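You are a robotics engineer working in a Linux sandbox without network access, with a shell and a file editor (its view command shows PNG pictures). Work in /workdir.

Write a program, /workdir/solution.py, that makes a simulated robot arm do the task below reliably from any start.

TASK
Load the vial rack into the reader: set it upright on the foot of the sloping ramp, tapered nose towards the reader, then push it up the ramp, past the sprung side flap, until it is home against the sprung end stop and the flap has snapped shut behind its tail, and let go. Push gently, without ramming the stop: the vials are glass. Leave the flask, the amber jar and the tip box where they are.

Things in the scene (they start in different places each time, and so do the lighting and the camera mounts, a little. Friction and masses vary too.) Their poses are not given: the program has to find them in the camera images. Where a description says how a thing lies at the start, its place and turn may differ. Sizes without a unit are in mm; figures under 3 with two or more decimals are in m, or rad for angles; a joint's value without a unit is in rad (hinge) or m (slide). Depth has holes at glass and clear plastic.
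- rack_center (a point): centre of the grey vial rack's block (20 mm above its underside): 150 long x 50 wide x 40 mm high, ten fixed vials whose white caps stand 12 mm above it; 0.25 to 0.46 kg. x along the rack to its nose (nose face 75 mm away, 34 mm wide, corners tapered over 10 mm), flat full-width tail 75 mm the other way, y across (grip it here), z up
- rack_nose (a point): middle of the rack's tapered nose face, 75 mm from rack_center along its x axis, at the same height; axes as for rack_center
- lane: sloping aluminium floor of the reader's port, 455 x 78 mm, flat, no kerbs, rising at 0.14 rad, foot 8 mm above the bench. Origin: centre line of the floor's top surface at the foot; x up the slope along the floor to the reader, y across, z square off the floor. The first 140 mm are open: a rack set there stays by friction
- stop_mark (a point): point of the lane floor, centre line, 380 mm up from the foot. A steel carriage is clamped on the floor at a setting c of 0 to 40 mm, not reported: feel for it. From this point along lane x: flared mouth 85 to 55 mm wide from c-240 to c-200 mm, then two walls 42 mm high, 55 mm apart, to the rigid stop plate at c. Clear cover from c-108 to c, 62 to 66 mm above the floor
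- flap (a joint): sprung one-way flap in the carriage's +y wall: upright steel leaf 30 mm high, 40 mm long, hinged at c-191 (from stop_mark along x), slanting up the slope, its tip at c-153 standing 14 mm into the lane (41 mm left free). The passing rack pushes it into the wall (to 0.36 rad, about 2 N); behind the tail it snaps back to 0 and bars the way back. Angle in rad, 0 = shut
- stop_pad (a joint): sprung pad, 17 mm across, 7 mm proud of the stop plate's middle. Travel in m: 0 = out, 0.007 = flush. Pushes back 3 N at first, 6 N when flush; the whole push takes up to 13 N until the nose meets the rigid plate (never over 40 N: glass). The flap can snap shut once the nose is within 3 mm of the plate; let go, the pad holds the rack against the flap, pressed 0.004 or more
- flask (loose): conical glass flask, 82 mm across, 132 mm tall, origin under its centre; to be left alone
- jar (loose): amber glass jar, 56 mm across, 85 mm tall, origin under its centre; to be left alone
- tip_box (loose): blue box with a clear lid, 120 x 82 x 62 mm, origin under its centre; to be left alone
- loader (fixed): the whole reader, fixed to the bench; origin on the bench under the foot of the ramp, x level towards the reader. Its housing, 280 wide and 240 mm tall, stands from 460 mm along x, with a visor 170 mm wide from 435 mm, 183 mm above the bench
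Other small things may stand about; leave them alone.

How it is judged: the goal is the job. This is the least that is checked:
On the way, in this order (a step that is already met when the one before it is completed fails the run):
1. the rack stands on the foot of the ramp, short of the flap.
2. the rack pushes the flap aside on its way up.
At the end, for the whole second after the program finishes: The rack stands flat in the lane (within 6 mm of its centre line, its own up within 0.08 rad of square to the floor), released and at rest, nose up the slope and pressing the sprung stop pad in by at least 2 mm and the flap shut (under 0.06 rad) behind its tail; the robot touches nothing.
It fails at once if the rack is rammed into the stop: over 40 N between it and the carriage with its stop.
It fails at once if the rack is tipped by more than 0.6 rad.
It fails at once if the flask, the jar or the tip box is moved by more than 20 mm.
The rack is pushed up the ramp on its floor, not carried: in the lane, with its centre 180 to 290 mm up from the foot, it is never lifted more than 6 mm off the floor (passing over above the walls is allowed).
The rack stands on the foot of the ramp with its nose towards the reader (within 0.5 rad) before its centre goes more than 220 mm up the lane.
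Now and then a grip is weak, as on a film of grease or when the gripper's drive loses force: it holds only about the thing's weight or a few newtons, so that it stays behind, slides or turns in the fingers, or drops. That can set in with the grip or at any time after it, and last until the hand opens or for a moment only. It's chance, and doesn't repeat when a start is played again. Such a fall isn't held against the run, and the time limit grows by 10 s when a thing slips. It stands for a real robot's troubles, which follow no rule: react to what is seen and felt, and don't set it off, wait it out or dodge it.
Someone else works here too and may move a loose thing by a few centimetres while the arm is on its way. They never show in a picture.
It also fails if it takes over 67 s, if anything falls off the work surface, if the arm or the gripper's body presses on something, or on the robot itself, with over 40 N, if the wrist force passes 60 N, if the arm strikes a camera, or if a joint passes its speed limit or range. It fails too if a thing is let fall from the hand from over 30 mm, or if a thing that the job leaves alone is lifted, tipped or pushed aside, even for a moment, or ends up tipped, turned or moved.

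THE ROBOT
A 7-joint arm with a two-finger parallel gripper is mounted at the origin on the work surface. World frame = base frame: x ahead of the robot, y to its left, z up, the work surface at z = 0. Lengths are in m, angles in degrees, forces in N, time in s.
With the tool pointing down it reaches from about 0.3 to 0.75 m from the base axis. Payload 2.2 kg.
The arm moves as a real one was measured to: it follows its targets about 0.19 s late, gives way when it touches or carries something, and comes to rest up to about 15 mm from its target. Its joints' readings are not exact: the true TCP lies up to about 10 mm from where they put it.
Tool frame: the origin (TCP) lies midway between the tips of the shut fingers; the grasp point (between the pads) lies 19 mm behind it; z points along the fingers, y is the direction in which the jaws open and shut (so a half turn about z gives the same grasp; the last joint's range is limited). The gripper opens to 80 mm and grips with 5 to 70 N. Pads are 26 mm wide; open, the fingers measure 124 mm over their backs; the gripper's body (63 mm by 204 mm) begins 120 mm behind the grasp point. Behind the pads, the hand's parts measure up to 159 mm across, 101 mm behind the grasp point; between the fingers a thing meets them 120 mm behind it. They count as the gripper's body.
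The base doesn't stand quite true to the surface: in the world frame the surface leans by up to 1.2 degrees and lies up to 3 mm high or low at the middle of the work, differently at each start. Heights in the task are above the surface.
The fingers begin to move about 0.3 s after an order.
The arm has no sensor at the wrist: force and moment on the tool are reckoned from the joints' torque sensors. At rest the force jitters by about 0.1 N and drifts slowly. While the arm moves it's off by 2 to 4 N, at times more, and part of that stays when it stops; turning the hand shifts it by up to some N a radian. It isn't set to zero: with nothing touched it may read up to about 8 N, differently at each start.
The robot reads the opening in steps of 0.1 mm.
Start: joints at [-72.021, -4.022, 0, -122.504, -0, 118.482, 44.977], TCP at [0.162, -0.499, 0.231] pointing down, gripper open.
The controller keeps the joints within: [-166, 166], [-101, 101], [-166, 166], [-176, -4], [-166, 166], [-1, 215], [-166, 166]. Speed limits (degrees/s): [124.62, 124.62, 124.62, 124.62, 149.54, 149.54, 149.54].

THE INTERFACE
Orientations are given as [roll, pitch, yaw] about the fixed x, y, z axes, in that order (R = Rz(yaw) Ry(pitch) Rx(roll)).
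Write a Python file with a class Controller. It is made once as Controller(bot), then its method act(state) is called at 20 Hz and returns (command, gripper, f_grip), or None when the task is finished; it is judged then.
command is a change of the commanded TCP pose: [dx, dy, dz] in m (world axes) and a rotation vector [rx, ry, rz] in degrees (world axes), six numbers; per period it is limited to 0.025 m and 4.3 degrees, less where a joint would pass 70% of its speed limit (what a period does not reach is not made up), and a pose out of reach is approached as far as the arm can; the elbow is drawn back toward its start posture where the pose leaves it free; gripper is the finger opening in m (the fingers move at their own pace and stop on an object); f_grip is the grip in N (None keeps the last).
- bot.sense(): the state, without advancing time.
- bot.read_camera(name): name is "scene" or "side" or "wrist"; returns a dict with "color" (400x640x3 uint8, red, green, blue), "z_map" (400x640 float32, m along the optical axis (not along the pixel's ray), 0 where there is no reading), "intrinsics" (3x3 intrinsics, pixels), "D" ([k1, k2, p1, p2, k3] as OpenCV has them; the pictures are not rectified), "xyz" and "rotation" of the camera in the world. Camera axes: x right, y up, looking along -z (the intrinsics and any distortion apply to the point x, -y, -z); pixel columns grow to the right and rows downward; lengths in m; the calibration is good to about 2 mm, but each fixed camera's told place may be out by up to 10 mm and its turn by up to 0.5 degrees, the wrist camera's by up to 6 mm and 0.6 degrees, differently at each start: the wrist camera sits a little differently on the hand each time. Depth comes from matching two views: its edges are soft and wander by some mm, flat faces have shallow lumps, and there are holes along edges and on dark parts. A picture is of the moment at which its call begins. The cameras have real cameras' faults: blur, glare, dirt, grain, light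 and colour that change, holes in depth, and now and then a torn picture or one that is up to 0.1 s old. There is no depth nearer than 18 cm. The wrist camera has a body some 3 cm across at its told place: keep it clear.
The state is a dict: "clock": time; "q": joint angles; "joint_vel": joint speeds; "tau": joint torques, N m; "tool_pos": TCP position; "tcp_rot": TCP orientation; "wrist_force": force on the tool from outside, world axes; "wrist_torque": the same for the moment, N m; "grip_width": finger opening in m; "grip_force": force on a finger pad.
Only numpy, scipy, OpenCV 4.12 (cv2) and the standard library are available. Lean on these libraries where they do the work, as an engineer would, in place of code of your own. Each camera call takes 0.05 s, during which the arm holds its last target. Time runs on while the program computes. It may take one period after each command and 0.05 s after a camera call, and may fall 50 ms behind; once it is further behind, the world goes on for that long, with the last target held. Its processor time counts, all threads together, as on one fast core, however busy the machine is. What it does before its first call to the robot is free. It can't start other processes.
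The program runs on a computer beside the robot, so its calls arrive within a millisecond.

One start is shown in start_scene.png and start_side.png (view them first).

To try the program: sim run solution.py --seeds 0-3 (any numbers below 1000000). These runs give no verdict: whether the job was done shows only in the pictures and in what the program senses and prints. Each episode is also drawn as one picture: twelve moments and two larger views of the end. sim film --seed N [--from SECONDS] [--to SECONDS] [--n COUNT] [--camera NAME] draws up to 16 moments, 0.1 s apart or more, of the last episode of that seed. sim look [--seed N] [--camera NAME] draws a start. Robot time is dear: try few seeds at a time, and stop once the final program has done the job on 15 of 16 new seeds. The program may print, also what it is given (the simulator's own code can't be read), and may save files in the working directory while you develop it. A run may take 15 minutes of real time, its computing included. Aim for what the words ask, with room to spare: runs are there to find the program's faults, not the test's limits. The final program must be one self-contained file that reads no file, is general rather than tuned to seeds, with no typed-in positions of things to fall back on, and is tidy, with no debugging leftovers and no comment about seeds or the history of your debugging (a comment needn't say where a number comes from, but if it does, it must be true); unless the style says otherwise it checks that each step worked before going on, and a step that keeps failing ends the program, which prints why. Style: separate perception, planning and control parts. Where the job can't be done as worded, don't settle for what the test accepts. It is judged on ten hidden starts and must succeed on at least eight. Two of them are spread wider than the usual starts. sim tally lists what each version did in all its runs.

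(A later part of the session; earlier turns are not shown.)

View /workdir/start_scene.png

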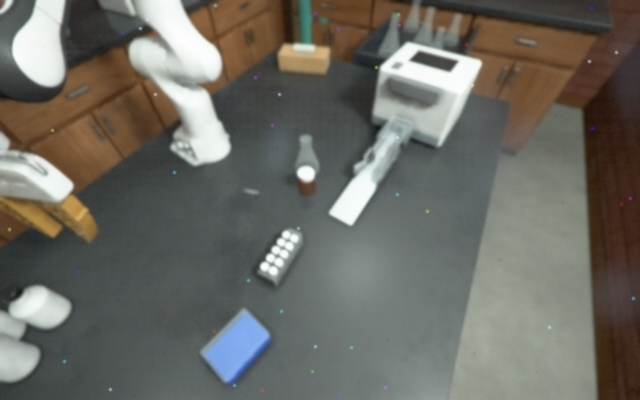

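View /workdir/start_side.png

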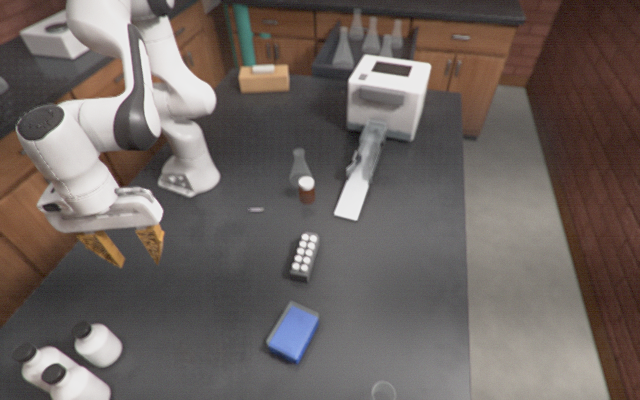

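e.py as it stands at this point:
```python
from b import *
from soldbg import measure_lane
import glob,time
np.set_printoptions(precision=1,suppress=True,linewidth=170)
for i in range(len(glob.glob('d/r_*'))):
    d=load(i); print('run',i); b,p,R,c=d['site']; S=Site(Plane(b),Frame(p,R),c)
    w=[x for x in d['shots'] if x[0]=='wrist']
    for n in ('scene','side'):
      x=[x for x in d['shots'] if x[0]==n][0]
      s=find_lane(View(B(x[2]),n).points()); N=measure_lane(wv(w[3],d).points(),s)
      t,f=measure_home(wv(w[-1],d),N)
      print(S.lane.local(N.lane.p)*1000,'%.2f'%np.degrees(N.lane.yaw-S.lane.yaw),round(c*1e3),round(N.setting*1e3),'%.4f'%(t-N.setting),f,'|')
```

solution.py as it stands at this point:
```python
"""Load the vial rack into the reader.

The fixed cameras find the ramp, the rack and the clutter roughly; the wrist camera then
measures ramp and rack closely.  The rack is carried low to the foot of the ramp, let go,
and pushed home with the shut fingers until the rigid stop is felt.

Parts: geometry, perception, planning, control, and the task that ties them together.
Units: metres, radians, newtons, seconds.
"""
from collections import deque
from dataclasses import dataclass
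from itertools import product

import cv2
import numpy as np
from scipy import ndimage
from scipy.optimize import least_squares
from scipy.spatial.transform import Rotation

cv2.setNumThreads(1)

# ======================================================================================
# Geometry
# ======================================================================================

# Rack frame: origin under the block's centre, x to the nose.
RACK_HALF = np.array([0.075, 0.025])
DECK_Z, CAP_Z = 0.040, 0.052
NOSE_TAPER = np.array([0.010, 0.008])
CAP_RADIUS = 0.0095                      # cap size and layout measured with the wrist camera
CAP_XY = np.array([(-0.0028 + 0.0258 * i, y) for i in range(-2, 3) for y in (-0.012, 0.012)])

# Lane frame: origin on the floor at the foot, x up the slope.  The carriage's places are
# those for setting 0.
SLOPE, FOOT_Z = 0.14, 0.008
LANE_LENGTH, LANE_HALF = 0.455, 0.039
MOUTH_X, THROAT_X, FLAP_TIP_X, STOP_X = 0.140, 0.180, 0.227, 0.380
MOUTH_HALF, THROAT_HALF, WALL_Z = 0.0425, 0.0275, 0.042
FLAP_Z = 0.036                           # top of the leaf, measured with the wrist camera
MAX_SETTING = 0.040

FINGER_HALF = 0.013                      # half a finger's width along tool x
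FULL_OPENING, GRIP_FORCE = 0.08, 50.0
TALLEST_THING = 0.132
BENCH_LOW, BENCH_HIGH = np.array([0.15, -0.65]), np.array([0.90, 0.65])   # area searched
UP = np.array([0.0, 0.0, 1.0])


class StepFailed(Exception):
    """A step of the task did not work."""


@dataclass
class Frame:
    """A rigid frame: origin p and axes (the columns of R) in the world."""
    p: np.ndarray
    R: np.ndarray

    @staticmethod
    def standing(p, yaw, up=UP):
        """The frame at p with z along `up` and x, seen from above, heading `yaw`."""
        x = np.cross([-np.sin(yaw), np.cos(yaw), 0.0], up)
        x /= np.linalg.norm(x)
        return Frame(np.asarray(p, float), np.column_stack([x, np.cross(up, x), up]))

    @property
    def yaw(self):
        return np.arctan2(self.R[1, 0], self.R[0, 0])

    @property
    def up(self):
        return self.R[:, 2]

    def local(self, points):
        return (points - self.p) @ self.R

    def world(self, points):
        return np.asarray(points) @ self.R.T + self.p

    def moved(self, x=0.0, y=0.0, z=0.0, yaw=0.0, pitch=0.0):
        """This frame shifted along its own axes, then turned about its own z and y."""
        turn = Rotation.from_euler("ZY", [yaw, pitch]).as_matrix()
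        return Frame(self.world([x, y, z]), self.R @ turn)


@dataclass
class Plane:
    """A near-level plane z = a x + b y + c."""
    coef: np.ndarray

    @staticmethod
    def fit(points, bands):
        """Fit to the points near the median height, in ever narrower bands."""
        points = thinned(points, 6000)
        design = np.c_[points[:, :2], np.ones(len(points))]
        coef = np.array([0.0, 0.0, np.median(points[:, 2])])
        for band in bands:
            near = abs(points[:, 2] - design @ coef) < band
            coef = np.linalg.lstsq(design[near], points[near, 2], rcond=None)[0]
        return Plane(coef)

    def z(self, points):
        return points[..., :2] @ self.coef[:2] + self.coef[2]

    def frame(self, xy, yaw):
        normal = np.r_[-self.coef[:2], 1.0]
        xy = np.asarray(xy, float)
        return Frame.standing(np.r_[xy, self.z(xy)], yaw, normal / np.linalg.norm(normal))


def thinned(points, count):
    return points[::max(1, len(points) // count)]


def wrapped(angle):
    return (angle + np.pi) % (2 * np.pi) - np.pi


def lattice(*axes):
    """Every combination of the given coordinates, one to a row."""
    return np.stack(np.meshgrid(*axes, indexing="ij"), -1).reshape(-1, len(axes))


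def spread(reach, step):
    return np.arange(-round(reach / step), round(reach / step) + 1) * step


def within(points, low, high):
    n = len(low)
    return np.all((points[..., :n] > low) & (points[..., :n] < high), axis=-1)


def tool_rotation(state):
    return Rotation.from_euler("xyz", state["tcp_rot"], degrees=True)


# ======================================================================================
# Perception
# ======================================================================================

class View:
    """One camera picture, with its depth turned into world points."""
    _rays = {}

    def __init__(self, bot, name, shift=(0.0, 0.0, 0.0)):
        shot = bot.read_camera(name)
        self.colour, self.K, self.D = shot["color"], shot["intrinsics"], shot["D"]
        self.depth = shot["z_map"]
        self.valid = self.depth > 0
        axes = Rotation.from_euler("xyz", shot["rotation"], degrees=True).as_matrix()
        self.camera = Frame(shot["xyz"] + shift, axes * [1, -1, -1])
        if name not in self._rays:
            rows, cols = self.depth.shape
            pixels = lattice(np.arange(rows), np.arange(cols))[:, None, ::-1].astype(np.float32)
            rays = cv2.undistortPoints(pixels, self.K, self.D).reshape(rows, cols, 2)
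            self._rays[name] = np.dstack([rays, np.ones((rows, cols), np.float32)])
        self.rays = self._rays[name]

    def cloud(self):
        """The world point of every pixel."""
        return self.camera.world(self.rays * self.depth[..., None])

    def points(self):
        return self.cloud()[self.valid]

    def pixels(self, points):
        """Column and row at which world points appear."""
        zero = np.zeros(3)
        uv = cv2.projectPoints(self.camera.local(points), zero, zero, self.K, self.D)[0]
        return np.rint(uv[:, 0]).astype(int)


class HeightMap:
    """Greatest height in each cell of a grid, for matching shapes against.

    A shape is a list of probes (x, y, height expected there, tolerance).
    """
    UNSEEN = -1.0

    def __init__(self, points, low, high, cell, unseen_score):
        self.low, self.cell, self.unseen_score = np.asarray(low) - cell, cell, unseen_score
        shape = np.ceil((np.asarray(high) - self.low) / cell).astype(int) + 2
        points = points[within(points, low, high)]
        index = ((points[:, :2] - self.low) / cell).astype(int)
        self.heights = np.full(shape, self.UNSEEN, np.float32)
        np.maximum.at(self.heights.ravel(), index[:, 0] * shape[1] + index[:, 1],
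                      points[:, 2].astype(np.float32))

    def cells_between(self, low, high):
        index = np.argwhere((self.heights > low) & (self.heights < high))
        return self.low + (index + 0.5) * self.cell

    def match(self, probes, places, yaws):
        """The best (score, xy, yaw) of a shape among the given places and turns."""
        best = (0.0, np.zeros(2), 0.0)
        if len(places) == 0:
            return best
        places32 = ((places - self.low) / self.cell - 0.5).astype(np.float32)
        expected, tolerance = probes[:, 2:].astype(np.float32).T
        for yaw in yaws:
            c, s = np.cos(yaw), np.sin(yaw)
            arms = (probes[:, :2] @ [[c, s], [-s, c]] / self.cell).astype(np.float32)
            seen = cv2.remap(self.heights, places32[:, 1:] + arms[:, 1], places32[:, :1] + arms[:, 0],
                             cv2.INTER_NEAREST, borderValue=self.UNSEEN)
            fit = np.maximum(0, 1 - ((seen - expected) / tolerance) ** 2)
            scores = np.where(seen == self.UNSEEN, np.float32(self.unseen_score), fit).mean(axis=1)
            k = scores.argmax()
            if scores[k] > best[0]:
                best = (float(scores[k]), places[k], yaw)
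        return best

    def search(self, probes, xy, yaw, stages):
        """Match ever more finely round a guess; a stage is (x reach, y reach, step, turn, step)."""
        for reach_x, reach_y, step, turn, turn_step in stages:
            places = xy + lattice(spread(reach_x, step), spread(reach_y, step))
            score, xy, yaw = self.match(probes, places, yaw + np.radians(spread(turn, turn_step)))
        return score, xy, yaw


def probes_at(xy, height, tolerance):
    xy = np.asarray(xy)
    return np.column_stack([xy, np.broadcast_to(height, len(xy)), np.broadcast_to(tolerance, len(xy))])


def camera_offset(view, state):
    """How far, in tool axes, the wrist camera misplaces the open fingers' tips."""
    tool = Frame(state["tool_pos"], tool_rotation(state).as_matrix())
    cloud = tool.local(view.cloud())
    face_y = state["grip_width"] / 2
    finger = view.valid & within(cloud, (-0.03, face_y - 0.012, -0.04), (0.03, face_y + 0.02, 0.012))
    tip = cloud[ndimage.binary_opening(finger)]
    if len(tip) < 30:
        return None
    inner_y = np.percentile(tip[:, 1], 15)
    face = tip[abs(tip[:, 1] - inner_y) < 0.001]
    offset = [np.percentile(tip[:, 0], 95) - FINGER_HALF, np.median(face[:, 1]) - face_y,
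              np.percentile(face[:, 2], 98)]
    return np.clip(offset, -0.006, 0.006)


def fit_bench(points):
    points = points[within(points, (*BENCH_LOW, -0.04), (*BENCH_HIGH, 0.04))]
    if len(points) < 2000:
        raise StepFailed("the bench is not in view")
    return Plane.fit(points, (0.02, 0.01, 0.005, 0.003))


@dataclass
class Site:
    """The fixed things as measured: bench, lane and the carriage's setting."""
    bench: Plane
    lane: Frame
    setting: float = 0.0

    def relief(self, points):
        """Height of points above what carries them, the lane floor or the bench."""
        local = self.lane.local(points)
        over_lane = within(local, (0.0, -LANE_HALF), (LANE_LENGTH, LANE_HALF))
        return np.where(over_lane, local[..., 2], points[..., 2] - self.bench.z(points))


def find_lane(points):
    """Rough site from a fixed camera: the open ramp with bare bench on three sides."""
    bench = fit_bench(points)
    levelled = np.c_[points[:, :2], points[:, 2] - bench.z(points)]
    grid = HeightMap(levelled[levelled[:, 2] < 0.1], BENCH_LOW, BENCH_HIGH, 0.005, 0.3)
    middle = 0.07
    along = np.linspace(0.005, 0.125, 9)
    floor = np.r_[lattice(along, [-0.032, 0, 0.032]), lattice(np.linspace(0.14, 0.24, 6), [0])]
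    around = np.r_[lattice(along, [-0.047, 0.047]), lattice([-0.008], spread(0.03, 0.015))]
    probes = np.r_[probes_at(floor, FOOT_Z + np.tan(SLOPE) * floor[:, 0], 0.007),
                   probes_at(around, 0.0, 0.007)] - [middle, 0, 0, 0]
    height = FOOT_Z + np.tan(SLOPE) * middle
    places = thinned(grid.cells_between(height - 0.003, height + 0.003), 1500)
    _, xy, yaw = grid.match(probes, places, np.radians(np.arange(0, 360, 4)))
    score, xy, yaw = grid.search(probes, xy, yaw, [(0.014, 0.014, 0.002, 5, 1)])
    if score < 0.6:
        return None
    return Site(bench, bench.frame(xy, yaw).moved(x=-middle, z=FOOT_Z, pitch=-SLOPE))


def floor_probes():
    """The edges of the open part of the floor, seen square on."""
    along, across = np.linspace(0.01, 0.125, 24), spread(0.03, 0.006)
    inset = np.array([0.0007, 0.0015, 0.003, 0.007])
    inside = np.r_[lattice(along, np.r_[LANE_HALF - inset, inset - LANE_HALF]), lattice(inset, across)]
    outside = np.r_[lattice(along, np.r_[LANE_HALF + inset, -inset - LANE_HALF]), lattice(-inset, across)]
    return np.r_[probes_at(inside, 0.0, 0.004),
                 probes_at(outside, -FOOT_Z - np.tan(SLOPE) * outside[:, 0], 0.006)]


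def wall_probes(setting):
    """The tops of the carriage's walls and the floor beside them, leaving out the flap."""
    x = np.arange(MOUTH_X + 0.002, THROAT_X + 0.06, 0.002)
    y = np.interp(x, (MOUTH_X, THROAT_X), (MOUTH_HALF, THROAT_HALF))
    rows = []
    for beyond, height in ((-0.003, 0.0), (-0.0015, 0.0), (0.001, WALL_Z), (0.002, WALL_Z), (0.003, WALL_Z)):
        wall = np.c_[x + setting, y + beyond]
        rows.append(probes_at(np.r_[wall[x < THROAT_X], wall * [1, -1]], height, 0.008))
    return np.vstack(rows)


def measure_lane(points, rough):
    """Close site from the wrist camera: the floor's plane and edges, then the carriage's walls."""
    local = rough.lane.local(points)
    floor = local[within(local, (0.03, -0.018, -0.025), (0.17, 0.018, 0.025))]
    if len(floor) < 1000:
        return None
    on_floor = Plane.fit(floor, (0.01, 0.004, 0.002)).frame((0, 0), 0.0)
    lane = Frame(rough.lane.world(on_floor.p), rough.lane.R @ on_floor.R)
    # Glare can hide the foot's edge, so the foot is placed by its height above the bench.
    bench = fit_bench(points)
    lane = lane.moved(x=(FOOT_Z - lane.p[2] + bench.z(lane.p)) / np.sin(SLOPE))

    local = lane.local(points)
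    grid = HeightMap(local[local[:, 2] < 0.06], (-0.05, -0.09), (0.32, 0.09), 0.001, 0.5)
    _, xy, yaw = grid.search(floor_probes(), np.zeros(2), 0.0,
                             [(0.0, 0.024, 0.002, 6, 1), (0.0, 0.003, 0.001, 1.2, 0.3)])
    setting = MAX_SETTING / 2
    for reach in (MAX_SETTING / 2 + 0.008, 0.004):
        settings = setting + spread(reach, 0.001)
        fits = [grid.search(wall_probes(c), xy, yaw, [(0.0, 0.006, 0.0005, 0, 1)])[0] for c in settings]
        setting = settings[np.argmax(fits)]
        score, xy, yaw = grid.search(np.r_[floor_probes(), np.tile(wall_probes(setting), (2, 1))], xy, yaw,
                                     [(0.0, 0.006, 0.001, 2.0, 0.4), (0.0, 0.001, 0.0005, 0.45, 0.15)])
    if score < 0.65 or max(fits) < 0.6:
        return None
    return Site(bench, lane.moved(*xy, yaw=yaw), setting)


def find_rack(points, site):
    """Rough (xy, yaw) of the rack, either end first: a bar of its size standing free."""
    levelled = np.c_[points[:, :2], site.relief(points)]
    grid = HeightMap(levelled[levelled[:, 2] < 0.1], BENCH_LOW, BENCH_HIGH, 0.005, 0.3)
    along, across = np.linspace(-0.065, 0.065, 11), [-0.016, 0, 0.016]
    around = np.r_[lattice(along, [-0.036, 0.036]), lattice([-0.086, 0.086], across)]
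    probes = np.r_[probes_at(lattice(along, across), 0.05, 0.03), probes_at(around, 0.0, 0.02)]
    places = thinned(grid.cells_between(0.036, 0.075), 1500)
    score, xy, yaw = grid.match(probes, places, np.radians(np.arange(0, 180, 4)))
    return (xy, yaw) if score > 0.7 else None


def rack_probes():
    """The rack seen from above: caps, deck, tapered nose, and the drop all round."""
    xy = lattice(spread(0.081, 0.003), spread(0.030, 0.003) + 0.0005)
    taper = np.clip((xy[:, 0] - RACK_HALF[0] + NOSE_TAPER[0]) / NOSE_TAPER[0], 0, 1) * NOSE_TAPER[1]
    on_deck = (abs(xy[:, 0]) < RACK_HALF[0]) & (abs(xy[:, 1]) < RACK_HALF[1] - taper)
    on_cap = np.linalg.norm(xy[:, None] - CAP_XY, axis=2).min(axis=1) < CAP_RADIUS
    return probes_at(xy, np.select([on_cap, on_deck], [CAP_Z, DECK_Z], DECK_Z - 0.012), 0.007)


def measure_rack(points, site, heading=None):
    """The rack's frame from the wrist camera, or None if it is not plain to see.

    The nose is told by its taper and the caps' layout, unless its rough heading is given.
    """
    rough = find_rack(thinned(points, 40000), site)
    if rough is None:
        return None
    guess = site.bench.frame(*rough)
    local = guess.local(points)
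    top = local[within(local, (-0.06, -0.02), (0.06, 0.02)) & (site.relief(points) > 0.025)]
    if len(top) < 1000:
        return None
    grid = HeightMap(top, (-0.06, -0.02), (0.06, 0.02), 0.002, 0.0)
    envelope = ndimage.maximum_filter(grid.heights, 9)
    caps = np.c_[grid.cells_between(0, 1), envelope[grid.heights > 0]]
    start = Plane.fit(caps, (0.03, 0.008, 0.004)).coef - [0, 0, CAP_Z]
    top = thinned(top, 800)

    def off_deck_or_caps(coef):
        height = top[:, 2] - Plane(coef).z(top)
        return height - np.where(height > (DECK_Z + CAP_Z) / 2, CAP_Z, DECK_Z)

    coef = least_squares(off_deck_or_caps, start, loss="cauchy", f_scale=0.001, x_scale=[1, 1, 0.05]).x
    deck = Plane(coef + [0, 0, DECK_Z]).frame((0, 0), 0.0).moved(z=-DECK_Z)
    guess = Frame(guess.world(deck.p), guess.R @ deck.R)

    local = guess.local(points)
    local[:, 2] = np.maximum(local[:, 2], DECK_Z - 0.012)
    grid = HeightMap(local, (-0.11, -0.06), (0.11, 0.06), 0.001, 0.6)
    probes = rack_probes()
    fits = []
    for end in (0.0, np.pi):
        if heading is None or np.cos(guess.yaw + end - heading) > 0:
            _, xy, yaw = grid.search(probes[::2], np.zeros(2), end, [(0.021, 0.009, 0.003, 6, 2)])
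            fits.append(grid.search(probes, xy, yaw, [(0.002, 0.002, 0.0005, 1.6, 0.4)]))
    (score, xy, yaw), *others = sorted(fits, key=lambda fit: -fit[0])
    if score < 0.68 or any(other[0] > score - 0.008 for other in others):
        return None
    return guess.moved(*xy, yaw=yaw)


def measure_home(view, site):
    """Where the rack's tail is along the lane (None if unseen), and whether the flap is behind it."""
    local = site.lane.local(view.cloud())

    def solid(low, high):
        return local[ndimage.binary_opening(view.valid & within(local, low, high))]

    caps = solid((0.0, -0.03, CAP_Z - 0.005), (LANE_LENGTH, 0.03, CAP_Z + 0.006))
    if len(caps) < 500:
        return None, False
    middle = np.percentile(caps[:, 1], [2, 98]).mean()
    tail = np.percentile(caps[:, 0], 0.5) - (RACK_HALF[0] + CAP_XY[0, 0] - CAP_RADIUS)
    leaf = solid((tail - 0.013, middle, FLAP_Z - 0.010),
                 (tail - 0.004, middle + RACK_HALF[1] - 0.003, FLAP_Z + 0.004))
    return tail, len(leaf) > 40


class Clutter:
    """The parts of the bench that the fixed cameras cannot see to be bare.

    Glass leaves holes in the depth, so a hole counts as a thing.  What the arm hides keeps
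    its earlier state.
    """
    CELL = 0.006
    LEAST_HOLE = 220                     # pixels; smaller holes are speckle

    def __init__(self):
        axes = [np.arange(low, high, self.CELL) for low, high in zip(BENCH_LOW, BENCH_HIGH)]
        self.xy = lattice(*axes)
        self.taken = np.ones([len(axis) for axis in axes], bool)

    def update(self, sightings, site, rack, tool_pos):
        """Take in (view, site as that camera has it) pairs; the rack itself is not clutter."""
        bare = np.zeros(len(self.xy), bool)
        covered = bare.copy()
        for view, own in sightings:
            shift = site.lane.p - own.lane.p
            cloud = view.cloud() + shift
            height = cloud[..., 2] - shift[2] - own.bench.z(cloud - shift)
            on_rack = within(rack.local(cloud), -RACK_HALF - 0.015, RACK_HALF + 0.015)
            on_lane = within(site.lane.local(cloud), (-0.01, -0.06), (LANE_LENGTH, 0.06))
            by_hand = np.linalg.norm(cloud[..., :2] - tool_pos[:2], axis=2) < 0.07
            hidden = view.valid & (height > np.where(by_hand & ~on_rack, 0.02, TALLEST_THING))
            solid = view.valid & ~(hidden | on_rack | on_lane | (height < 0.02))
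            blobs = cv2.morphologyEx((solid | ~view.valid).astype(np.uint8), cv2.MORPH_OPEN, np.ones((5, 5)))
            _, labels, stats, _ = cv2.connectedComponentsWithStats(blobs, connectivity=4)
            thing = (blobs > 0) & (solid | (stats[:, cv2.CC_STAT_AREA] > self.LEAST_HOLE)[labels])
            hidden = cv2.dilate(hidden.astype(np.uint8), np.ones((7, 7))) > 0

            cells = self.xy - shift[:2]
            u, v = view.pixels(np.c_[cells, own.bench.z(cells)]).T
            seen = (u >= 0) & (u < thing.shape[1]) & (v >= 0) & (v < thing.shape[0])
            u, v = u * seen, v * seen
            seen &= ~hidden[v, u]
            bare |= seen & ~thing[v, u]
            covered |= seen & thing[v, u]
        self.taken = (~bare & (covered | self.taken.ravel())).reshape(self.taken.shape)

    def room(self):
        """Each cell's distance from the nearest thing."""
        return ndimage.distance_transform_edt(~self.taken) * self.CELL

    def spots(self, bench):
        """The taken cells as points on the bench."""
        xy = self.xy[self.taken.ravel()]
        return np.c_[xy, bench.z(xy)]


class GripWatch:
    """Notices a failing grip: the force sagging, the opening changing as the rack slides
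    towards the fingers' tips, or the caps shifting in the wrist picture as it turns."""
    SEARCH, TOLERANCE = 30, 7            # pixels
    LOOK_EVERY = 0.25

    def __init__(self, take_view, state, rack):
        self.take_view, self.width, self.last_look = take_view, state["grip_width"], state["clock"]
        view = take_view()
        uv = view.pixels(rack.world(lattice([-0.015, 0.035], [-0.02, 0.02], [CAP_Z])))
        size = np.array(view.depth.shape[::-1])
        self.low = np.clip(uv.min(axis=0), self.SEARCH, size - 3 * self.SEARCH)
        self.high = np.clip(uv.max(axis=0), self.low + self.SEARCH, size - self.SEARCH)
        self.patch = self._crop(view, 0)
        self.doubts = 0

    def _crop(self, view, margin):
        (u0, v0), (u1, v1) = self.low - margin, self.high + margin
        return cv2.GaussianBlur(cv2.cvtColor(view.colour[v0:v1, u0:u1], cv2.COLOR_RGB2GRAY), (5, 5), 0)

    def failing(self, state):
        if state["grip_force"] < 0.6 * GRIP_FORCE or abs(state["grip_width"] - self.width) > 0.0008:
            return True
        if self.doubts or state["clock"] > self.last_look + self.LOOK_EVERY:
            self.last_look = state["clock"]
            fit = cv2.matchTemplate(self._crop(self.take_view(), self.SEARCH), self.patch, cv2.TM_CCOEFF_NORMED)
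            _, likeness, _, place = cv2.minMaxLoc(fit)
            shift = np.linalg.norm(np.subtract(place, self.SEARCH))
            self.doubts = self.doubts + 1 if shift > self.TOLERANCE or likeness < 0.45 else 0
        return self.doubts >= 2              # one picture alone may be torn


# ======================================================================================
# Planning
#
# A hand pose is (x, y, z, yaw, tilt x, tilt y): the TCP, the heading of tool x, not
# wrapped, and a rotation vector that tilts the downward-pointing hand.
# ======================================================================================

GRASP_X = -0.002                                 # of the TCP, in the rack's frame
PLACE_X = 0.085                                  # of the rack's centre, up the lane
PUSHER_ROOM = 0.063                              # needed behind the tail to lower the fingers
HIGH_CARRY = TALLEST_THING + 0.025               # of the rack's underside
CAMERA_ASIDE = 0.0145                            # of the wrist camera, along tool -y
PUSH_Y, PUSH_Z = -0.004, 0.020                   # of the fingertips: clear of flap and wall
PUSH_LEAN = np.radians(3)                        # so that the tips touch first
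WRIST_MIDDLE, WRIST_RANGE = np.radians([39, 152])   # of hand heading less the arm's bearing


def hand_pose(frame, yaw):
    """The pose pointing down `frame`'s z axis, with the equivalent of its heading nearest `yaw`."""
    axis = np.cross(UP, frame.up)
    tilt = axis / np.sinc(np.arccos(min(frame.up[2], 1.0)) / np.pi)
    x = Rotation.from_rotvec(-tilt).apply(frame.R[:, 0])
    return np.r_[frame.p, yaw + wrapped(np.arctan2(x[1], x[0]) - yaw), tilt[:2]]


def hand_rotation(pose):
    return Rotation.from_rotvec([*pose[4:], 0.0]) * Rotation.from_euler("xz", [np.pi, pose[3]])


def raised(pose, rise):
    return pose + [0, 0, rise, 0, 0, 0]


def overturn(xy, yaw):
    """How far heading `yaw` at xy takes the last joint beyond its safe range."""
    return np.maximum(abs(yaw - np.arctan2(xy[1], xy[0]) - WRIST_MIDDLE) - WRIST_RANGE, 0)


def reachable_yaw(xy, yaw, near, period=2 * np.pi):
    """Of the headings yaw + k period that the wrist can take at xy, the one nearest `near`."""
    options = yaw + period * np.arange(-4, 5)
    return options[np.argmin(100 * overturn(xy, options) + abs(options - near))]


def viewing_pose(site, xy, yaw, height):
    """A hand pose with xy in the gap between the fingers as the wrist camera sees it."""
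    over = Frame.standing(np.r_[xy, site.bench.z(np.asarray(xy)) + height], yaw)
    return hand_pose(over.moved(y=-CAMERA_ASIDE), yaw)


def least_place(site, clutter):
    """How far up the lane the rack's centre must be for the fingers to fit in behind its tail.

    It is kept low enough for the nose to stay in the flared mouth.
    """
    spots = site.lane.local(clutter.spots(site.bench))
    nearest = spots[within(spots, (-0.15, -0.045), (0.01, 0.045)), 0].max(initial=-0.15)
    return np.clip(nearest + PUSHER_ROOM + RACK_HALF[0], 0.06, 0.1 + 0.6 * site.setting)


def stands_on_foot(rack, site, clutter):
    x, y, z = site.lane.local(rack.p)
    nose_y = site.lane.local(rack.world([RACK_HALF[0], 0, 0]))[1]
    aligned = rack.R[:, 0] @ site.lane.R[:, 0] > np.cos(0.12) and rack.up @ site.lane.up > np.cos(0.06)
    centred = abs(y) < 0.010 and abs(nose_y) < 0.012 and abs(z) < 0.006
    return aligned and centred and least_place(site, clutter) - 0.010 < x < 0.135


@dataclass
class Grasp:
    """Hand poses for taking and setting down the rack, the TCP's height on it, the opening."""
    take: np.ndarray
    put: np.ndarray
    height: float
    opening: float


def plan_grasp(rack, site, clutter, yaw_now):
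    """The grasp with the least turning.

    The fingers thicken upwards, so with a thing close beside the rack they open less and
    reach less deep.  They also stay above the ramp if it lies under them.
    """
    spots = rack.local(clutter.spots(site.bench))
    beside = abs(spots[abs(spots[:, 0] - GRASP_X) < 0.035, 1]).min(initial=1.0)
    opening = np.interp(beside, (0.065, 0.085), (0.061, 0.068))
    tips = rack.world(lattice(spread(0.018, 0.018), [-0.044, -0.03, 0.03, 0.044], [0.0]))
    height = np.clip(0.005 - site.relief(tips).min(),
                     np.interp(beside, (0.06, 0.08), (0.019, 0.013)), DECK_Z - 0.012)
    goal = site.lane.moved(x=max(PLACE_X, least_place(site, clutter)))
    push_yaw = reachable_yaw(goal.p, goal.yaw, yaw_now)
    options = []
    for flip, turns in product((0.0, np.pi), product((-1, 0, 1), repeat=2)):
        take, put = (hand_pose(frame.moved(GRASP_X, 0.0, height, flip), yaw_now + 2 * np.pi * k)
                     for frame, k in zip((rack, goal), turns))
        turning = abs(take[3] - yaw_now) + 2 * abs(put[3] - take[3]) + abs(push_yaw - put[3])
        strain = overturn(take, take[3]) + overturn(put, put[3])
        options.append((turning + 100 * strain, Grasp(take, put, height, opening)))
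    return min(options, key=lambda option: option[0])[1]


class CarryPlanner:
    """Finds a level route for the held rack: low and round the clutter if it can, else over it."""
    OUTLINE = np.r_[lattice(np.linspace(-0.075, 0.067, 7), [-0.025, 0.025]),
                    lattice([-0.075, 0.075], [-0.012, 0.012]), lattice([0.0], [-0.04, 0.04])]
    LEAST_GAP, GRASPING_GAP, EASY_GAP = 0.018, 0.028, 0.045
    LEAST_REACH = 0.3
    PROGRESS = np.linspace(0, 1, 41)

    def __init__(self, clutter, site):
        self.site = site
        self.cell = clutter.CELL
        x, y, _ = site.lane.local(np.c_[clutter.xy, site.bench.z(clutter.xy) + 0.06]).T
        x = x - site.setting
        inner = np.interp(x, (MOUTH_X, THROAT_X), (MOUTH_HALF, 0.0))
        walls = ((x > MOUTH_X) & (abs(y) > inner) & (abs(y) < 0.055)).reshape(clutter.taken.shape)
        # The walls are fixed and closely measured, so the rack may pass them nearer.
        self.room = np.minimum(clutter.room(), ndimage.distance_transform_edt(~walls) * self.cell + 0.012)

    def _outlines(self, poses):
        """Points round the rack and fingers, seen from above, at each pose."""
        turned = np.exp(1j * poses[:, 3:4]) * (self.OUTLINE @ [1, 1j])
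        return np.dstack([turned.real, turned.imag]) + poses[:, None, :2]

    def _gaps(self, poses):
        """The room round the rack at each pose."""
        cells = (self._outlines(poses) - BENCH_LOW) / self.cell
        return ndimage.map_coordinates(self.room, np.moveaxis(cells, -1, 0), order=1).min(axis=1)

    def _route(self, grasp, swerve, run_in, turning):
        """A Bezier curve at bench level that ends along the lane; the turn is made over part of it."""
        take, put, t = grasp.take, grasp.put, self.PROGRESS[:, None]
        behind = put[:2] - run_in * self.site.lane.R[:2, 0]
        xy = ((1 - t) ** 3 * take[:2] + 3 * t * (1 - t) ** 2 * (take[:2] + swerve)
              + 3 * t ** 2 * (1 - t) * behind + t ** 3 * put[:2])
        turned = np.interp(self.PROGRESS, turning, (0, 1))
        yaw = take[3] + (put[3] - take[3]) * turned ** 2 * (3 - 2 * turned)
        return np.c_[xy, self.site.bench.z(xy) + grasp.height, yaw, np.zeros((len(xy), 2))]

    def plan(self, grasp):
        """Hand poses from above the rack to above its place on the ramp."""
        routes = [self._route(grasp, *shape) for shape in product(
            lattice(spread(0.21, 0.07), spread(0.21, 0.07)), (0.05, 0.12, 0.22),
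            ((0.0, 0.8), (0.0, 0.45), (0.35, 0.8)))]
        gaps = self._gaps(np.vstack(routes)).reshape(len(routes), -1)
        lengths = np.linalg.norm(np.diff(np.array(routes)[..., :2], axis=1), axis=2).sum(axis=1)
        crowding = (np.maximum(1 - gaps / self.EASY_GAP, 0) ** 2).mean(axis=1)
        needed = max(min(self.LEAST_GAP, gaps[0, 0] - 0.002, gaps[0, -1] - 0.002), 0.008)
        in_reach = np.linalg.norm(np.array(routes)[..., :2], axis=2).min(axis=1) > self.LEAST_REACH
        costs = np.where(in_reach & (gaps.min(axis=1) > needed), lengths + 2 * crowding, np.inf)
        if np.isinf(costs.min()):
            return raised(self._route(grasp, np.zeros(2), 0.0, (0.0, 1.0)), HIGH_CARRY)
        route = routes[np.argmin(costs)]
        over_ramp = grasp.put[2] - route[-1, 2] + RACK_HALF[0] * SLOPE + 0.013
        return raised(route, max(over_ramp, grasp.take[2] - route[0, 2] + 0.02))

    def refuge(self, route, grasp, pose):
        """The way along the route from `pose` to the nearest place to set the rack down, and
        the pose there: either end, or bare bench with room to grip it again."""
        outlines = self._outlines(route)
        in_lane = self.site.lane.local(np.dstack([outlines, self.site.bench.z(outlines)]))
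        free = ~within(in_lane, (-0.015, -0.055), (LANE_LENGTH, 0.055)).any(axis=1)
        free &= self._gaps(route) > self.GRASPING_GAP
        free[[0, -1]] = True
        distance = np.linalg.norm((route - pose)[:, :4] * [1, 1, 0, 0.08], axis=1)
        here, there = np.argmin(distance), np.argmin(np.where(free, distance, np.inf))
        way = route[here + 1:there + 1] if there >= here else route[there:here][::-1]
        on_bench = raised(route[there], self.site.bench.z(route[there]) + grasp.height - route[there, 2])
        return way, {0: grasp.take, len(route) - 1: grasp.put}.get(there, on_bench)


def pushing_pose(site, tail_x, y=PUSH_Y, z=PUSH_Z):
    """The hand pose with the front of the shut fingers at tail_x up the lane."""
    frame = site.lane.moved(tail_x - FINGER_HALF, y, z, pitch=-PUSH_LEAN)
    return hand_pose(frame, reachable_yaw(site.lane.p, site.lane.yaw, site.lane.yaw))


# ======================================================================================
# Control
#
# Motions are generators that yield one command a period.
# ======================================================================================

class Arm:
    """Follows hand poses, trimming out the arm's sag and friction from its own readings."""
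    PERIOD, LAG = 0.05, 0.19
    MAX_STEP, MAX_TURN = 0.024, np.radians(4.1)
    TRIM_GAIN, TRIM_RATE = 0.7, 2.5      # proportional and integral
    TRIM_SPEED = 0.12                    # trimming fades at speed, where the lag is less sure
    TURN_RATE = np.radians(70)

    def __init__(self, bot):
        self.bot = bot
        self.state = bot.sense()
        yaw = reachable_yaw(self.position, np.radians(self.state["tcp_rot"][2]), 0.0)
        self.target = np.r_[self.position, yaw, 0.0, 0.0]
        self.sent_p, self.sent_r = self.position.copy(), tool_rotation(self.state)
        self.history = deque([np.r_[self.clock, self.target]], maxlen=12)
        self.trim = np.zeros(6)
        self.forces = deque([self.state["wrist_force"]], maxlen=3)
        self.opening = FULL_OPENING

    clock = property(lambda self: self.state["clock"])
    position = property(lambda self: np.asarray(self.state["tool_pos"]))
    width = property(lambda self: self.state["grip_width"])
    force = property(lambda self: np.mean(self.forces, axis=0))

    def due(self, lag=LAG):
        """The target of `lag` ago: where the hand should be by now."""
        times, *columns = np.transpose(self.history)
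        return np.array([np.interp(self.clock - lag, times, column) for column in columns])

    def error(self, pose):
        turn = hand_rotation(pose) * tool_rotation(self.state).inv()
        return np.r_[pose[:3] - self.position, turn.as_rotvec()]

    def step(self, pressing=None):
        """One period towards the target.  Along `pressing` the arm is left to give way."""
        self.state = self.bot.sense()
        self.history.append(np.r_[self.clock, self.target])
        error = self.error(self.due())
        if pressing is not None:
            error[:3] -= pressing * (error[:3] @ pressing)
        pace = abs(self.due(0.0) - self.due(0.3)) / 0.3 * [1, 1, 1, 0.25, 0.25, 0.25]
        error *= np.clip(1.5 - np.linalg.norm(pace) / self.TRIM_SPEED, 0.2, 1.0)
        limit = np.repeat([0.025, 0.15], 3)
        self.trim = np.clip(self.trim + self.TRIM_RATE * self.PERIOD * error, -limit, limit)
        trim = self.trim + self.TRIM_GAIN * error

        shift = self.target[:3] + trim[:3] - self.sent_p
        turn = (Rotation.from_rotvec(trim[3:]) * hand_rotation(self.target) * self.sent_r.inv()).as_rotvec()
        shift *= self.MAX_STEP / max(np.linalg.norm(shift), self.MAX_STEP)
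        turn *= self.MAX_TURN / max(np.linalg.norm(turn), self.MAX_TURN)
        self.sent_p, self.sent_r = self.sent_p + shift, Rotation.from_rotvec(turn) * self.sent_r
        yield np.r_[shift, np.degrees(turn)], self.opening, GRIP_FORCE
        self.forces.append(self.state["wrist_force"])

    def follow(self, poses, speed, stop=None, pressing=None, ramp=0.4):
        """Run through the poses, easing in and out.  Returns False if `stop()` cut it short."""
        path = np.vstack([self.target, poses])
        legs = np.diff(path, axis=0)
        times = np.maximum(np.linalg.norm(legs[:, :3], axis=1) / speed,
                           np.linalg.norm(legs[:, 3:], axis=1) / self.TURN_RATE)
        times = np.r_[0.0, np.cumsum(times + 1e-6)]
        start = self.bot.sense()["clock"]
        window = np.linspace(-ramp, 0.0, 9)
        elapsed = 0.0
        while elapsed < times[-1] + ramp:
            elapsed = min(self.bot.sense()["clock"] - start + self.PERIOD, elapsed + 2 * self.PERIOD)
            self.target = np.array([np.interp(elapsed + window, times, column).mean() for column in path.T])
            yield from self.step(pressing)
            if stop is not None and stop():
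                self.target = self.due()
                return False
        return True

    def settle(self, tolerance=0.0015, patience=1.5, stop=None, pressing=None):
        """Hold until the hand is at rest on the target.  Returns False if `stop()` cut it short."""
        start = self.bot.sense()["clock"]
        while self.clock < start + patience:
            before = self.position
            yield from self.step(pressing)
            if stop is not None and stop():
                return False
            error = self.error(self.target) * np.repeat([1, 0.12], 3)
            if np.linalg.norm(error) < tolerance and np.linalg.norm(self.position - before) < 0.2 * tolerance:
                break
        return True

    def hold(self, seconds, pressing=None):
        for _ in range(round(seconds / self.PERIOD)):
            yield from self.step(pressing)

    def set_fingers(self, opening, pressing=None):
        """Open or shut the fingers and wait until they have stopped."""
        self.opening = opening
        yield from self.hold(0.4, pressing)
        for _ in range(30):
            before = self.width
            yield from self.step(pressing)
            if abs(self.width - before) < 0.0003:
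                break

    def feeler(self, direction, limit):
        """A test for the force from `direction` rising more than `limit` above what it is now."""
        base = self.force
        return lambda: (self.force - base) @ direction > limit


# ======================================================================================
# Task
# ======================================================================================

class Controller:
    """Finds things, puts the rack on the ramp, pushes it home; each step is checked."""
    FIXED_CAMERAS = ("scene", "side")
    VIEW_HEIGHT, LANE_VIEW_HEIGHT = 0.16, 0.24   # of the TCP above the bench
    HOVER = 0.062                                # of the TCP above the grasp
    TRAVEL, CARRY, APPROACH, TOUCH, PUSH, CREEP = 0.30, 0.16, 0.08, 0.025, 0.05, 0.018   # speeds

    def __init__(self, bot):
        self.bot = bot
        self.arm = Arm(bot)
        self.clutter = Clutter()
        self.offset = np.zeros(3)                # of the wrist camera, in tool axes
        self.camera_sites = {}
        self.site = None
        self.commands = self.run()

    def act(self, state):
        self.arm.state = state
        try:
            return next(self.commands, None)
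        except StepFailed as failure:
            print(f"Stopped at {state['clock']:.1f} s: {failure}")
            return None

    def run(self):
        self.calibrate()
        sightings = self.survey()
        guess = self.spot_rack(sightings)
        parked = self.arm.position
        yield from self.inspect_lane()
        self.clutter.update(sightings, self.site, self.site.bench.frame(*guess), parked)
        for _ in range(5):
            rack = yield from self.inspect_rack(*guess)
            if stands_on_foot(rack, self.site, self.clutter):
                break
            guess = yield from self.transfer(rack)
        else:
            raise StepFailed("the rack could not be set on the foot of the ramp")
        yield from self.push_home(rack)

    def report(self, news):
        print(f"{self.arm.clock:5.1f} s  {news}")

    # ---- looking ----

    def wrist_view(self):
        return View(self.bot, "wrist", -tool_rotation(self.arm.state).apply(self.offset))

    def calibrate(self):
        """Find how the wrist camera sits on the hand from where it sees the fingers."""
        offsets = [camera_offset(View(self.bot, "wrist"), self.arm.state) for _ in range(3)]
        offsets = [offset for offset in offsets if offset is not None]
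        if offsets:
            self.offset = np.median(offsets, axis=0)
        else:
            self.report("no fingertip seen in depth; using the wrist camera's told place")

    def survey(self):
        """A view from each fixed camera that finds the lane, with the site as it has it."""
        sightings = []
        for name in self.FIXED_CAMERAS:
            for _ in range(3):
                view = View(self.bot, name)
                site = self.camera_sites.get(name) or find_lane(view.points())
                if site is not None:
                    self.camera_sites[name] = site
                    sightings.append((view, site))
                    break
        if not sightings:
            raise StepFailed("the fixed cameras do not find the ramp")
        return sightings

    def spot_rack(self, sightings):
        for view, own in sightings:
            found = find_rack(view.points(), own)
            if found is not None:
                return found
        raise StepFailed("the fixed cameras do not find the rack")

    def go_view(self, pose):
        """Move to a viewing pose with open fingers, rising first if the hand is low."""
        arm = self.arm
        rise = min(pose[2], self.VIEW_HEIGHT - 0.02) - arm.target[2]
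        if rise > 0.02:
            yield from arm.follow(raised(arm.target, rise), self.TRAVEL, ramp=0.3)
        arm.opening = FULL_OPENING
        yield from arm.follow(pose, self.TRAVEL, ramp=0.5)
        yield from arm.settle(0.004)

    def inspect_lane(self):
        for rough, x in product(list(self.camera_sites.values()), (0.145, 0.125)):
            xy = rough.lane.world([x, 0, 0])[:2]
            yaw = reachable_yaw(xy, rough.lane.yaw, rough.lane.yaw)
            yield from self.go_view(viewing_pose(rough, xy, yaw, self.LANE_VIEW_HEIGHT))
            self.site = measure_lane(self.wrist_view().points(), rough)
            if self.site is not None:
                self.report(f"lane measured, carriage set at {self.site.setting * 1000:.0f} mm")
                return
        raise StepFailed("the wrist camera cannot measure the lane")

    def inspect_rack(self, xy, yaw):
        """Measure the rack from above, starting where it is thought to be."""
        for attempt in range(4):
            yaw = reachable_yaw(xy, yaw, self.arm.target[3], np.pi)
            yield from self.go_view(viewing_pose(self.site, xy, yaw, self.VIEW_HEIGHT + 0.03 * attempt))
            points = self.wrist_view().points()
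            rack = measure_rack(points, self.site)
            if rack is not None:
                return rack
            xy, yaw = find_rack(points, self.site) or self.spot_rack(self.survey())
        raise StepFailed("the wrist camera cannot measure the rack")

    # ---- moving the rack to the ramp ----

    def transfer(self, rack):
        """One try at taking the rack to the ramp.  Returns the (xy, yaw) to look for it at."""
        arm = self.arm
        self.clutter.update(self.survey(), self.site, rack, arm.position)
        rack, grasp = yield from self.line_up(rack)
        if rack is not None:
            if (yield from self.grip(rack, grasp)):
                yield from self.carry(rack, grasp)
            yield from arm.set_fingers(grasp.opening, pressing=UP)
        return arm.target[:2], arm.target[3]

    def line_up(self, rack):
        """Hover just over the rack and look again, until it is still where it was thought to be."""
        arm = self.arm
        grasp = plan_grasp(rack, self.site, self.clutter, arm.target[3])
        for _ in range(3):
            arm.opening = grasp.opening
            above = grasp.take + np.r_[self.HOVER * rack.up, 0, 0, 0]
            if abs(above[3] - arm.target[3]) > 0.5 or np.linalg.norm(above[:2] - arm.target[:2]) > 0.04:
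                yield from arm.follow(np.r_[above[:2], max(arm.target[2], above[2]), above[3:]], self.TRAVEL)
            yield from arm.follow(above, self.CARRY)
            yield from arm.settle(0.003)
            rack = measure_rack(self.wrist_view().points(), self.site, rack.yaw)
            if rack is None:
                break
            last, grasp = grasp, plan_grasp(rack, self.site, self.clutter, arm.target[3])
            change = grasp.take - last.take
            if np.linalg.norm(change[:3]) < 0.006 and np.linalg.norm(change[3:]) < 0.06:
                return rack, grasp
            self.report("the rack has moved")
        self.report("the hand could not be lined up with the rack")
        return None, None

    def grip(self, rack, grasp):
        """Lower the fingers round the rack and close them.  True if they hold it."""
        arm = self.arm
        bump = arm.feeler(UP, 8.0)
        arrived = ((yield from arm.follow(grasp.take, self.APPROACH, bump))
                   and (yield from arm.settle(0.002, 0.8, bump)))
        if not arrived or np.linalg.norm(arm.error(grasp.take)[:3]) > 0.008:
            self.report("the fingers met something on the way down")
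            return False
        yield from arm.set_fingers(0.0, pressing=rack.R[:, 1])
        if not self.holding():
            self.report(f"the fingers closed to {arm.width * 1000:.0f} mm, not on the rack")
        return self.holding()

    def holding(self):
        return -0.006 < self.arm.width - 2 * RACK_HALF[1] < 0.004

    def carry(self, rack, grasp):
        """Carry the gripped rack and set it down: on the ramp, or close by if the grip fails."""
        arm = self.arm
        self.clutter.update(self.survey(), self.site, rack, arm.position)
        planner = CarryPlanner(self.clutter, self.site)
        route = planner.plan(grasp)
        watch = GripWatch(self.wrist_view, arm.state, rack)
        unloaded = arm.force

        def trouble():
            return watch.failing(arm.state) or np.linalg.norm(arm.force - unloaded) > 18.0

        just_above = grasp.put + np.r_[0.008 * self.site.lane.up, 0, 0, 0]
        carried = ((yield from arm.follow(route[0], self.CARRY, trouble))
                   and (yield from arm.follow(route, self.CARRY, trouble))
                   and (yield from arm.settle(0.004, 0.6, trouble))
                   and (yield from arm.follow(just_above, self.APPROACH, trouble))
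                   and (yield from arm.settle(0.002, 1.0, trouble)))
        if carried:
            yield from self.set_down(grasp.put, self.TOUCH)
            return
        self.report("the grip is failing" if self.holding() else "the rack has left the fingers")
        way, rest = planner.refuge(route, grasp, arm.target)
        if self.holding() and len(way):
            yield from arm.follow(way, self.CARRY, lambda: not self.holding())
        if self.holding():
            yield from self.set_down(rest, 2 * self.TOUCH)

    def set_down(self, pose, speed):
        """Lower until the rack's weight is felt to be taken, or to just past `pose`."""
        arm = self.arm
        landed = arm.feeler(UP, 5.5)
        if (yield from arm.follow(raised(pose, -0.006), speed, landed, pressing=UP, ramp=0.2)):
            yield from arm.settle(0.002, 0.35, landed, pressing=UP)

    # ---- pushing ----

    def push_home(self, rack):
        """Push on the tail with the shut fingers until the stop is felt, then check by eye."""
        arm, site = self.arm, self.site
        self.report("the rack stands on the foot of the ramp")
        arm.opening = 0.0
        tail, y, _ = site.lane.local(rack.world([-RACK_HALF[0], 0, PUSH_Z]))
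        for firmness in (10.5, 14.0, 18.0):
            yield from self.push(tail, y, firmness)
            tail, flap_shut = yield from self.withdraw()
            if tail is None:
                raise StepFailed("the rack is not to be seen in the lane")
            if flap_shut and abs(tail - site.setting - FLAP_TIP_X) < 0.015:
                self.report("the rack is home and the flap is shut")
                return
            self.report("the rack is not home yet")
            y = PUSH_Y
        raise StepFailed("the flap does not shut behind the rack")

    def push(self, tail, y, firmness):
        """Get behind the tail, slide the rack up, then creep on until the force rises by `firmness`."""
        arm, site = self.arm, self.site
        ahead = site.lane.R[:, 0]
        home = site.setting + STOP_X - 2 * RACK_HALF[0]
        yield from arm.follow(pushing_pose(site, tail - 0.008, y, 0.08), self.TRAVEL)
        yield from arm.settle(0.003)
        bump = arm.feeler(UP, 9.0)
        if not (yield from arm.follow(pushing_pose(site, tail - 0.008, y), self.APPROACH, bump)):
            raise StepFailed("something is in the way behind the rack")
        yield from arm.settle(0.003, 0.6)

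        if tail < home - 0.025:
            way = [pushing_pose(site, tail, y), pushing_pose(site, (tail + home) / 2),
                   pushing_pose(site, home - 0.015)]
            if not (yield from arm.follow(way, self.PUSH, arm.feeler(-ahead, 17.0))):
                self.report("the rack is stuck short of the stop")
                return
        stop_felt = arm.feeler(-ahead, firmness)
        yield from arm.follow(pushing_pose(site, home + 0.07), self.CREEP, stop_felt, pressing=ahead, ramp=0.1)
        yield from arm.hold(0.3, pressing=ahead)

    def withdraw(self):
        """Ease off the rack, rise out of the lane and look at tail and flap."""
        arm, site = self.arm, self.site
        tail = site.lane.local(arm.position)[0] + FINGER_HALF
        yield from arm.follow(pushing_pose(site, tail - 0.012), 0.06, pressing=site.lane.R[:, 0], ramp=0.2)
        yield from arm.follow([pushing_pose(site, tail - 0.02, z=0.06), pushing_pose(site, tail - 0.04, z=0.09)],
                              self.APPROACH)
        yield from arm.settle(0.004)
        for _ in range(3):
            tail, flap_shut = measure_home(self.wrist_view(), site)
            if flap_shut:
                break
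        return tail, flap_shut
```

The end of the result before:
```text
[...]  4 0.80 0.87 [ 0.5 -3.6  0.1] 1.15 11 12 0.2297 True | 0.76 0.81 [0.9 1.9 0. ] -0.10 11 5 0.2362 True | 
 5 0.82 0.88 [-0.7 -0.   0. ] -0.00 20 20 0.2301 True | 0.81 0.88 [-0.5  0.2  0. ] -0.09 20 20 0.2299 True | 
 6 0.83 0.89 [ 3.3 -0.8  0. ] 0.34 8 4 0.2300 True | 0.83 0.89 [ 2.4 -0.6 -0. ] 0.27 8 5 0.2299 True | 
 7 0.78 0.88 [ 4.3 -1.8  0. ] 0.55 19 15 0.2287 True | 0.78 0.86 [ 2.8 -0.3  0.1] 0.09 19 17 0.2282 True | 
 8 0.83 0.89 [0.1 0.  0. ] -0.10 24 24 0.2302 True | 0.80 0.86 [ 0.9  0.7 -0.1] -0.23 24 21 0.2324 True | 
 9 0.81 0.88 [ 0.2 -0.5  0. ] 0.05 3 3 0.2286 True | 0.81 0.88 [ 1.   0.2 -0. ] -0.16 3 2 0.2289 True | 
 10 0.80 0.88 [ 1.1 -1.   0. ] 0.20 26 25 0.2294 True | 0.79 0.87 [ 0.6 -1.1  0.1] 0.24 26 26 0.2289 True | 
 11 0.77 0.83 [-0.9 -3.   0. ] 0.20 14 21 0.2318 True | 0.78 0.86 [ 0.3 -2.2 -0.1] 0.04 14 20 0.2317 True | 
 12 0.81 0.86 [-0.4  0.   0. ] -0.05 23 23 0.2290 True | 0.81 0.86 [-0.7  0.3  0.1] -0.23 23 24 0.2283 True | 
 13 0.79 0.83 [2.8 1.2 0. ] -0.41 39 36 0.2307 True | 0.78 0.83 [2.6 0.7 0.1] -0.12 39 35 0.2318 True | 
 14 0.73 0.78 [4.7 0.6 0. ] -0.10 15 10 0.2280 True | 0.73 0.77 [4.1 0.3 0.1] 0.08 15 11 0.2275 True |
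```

```bash
cd /workdir; sed -i 's/\[(0.0, 0.006, 0.0005, 0, 1)\])\[0\] for c in settings\]/[(0.0, 0.006, 0.0005, 1.5, 0.5)])[0] for c in settings]/; s/(MAX_SETTING \/ 2 + 0.008, 0.004)/(MAX_SETTING \/ 2 + 0.008, 0.006)/' solution.py; python3 -c "
s=open('solution.py').read()
open('soldbg.py','w').write(s.replace('    if score < 0.65 or','    print(\'%.2f %.2f\'%(score,max(fits)))\n    if score < 0.65 or'))"; python3 e.py | tr '\n' ' ' | sed 's/run/\n/g'; echo; grep -n "DEBUG\|seed" solution.py; sim run solution.py --seeds 200-207
```

```text

 0 0.80 0.88 [ 1.9 -1.6  0.1] 0.26 25 25 0.2287 True | 0.80 0.87 [ 2.7 -0.7 -0. ] 0.15 25 23 0.2299 True | 
 1 0.83 0.89 [2.2 0.6 0. ] -0.15 27 26 0.2298 True | 0.83 0.89 [2.1 0.2 0. ] 0.12 27 26 0.2299 True | 
 2 0.81 0.86 [1.1 0.6 0. ] -0.10 33 32 0.2300 True | 0.80 0.86 [ 2.2  0.6 -0. ] -0.25 33 31 0.2299 True | 
 3 0.81 0.87 [0.3 0.5 0. ] -0.15 37 37 0.2314 True | 0.81 0.87 [0.5 0.7 0. ] -0.18 37 37 0.2312 True | 
 4 0.80 0.87 [ 0.5 -3.6  0.1] 1.15 11 12 0.2297 True | 0.79 0.87 [ 1.3 -3.1  0. ] 1.01 11 11 0.2299 True | 
 5 0.82 0.88 [-0.7 -0.   0. ] -0.00 20 20 0.2301 True | 0.80 0.88 [-0.5 -0.3  0. ] 0.06 20 21 0.2289 True | 
 6 0.83 0.89 [ 3.3 -0.8  0. ] 0.34 8 4 0.2300 True | 0.83 0.89 [ 2.4 -0.6 -0. ] 0.27 8 5 0.2299 True | 
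 7 0.78 0.88 [ 4.3 -1.8  0. ] 0.55 19 15 0.2287 True | 0.78 0.87 [ 2.8 -0.3  0.1] 0.19 19 15 0.2302 True | 
 8 0.83 0.90 [0.1 0.  0. ] -0.10 24 24 0.2302 True | 0.81 0.89 [ 0.9 -1.8 -0.1] 0.33 24 23 0.2303 True | 
 9 0.81 0.88 [ 0.2 -0.5  0. ] 0.05 3 3 0.2286 True | 0.81 0.88 [ 1.   0.2 -0. ] -0.16 3 2 0.2289 True | 
 10 0.80 0.89 [ 1.1 -1.   0. ] 0.20 26 25 0.2294 True | 0.79 0.87 [ 0.6 -1.1  0.1] 0.24 26 26 0.2289 True | 
 11 0.78 0.86 [-0.9 -3.   0. ] 0.25 14 23 0.2298 True | 0.78 0.86 [ 0.3 -2.2 -0.1] 0.04 14 20 0.2317 True | 
 12 0.80 0.87 [-0.5 -1.   0. ] 0.35 23 24 0.2281 True | 0.80 0.87 [-0.7  0.3  0.1] -0.08 23 25 0.2273 True | 
 13 0.79 0.84 [ 2.8 -0.3  0. ] 0.19 39 37 0.2297 True | 0.78 0.83 [2.6 0.7 0.1] -0.12 39 35 0.2318 True | 
 14 0.73 0.78 [4.7 0.6 0. ] -0.10 15 10 0.2280 True | 0.73 0.78 [4.1 0.8 0.1] -0.17 15 10 0.2286 True | 
seed 200: ran (42.44 s, 0.39 s of it while the program computed)
  peaks (forces smoothed over 0.04 s; joint_speed as a share of its limit): {'wrist_N': 13.84, 'joint_speed': 0.36}
  printed:
      4.2 s  lane measured, carriage set at 21 mm
     10.9 s  the grip is failing
     27.3 s  the rack stands on the foot of the ramp
     41.1 s  the rack is home and the flap is shut
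seed 201: ran (34.88 s, 0.28 s of it while the program computed)
  peaks (forces smoothed over 0.04 s; joint_speed as a share of its limit): {'wrist_N': 14.05, 'joint_speed': 0.42}
  printed:
      4.5 s  lane measured, carriage set at 28 mm
     19.4 s  the rack stands on the foot of the ramp
     33.5 s  the rack is home and the flap is shut
seed 202: ran (34.98 s, 0.38 s of it while the program computed)
  peaks (forces smoothed over 0.04 s; joint_speed as a share of its limit): {'wrist_N': 14.42, 'joint_speed': 0.29}
  printed:
      4.6 s  lane measured, carriage set at 12 mm
     19.6 s  the rack stands on the foot of the ramp
     33.6 s  the rack is home and the flap is shut
seed 203: ran (35.93 s, 0.28 s of it while the program computed)
  peaks (forces smoothed over 0.04 s; joint_speed as a share of its limit): {'wrist_N': 17.06, 'joint_speed': 0.33}; upsets: ['rack was moved 23 mm at 6.3 s']
  printed:
      4.5 s  lane measured, carriage set at 11 mm
     20.7 s  the rack stands on the foot of the ramp
     34.6 s  the rack is home and the flap is shut
seed 204: ran (36.4 s, 0.3 s of it while the program computed)
  peaks (forces smoothed over 0.04 s; joint_speed as a share of its limit): {'wrist_N': 14.27, 'joint_speed': 0.44}
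  printed:
      4.6 s  lane measured, carriage set at 0 mm
     21.7 s  the rack stands on the foot of the ramp
     35.0 s  the rack is home and the flap is shut
seed 205: ran (34.03 s, 0.33 s of it while the program computed)
  peaks (forces smoothed over 0.04 s; joint_speed as a share of its limit): {'wrist_N': 13.2, 'joint_speed': 0.32}; upsets: ['rack was moved 21 mm at 5.5 s']
  printed:
      4.3 s  lane measured, carriage set at 15 mm
     19.0 s  the rack stands on the foot of the ramp
     32.7 s  the rack is home and the flap is shut
seed 206: ran (35.11 s, 0.36 s of it while the program computed)
  peaks (forces smoothed over 0.04 s; joint_speed as a share of its limit): {'wrist_N': 13.03, 'joint_speed': 0.34}; upsets: ['rack was moved 22 mm at 6.0 s']
  printed:
      4.6 s  lane measured, carriage set at 32 mm
     19.5 s  the rack stands on the foot of the ramp
     33.8 s  the rack is home and the flap is shut
seed 207: ran (36.18 s, 0.28 s of it while the program computed)
  peaks (forces smoothed over 0.04 s; joint_speed as a share of its limit): {'wrist_N': 15.4, 'joint_speed': 0.32}; upsets: ['rack was moved 16 mm at 1.2 s']
  printed:
      4.5 s  lane measured, carriage set at 31 mm
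     20.1 s  the rack stands on the foot of the ramp
     34.8 s  the rack is home and the flap is shut
seed 200 drawn, picture: /workdir/pics/film_44_200.png
seed 201 drawn, picture: /workdir/pics/film_44_201.png
seed 202 drawn, picture: /workdir/pics/film_44_202.png
seed 203 drawn, picture: /workdir/pics/film_44_203.png
seed 204 drawn, picture: /workdir/pics/film_44_204.png
seed 205 drawn, picture: /workdir/pics/film_44_205.png
seed 206 drawn, picture: /workdir/pics/film_44_206.png
seed 207 drawn, picture: /workdir/pics/film_44_207.png
8 run
```

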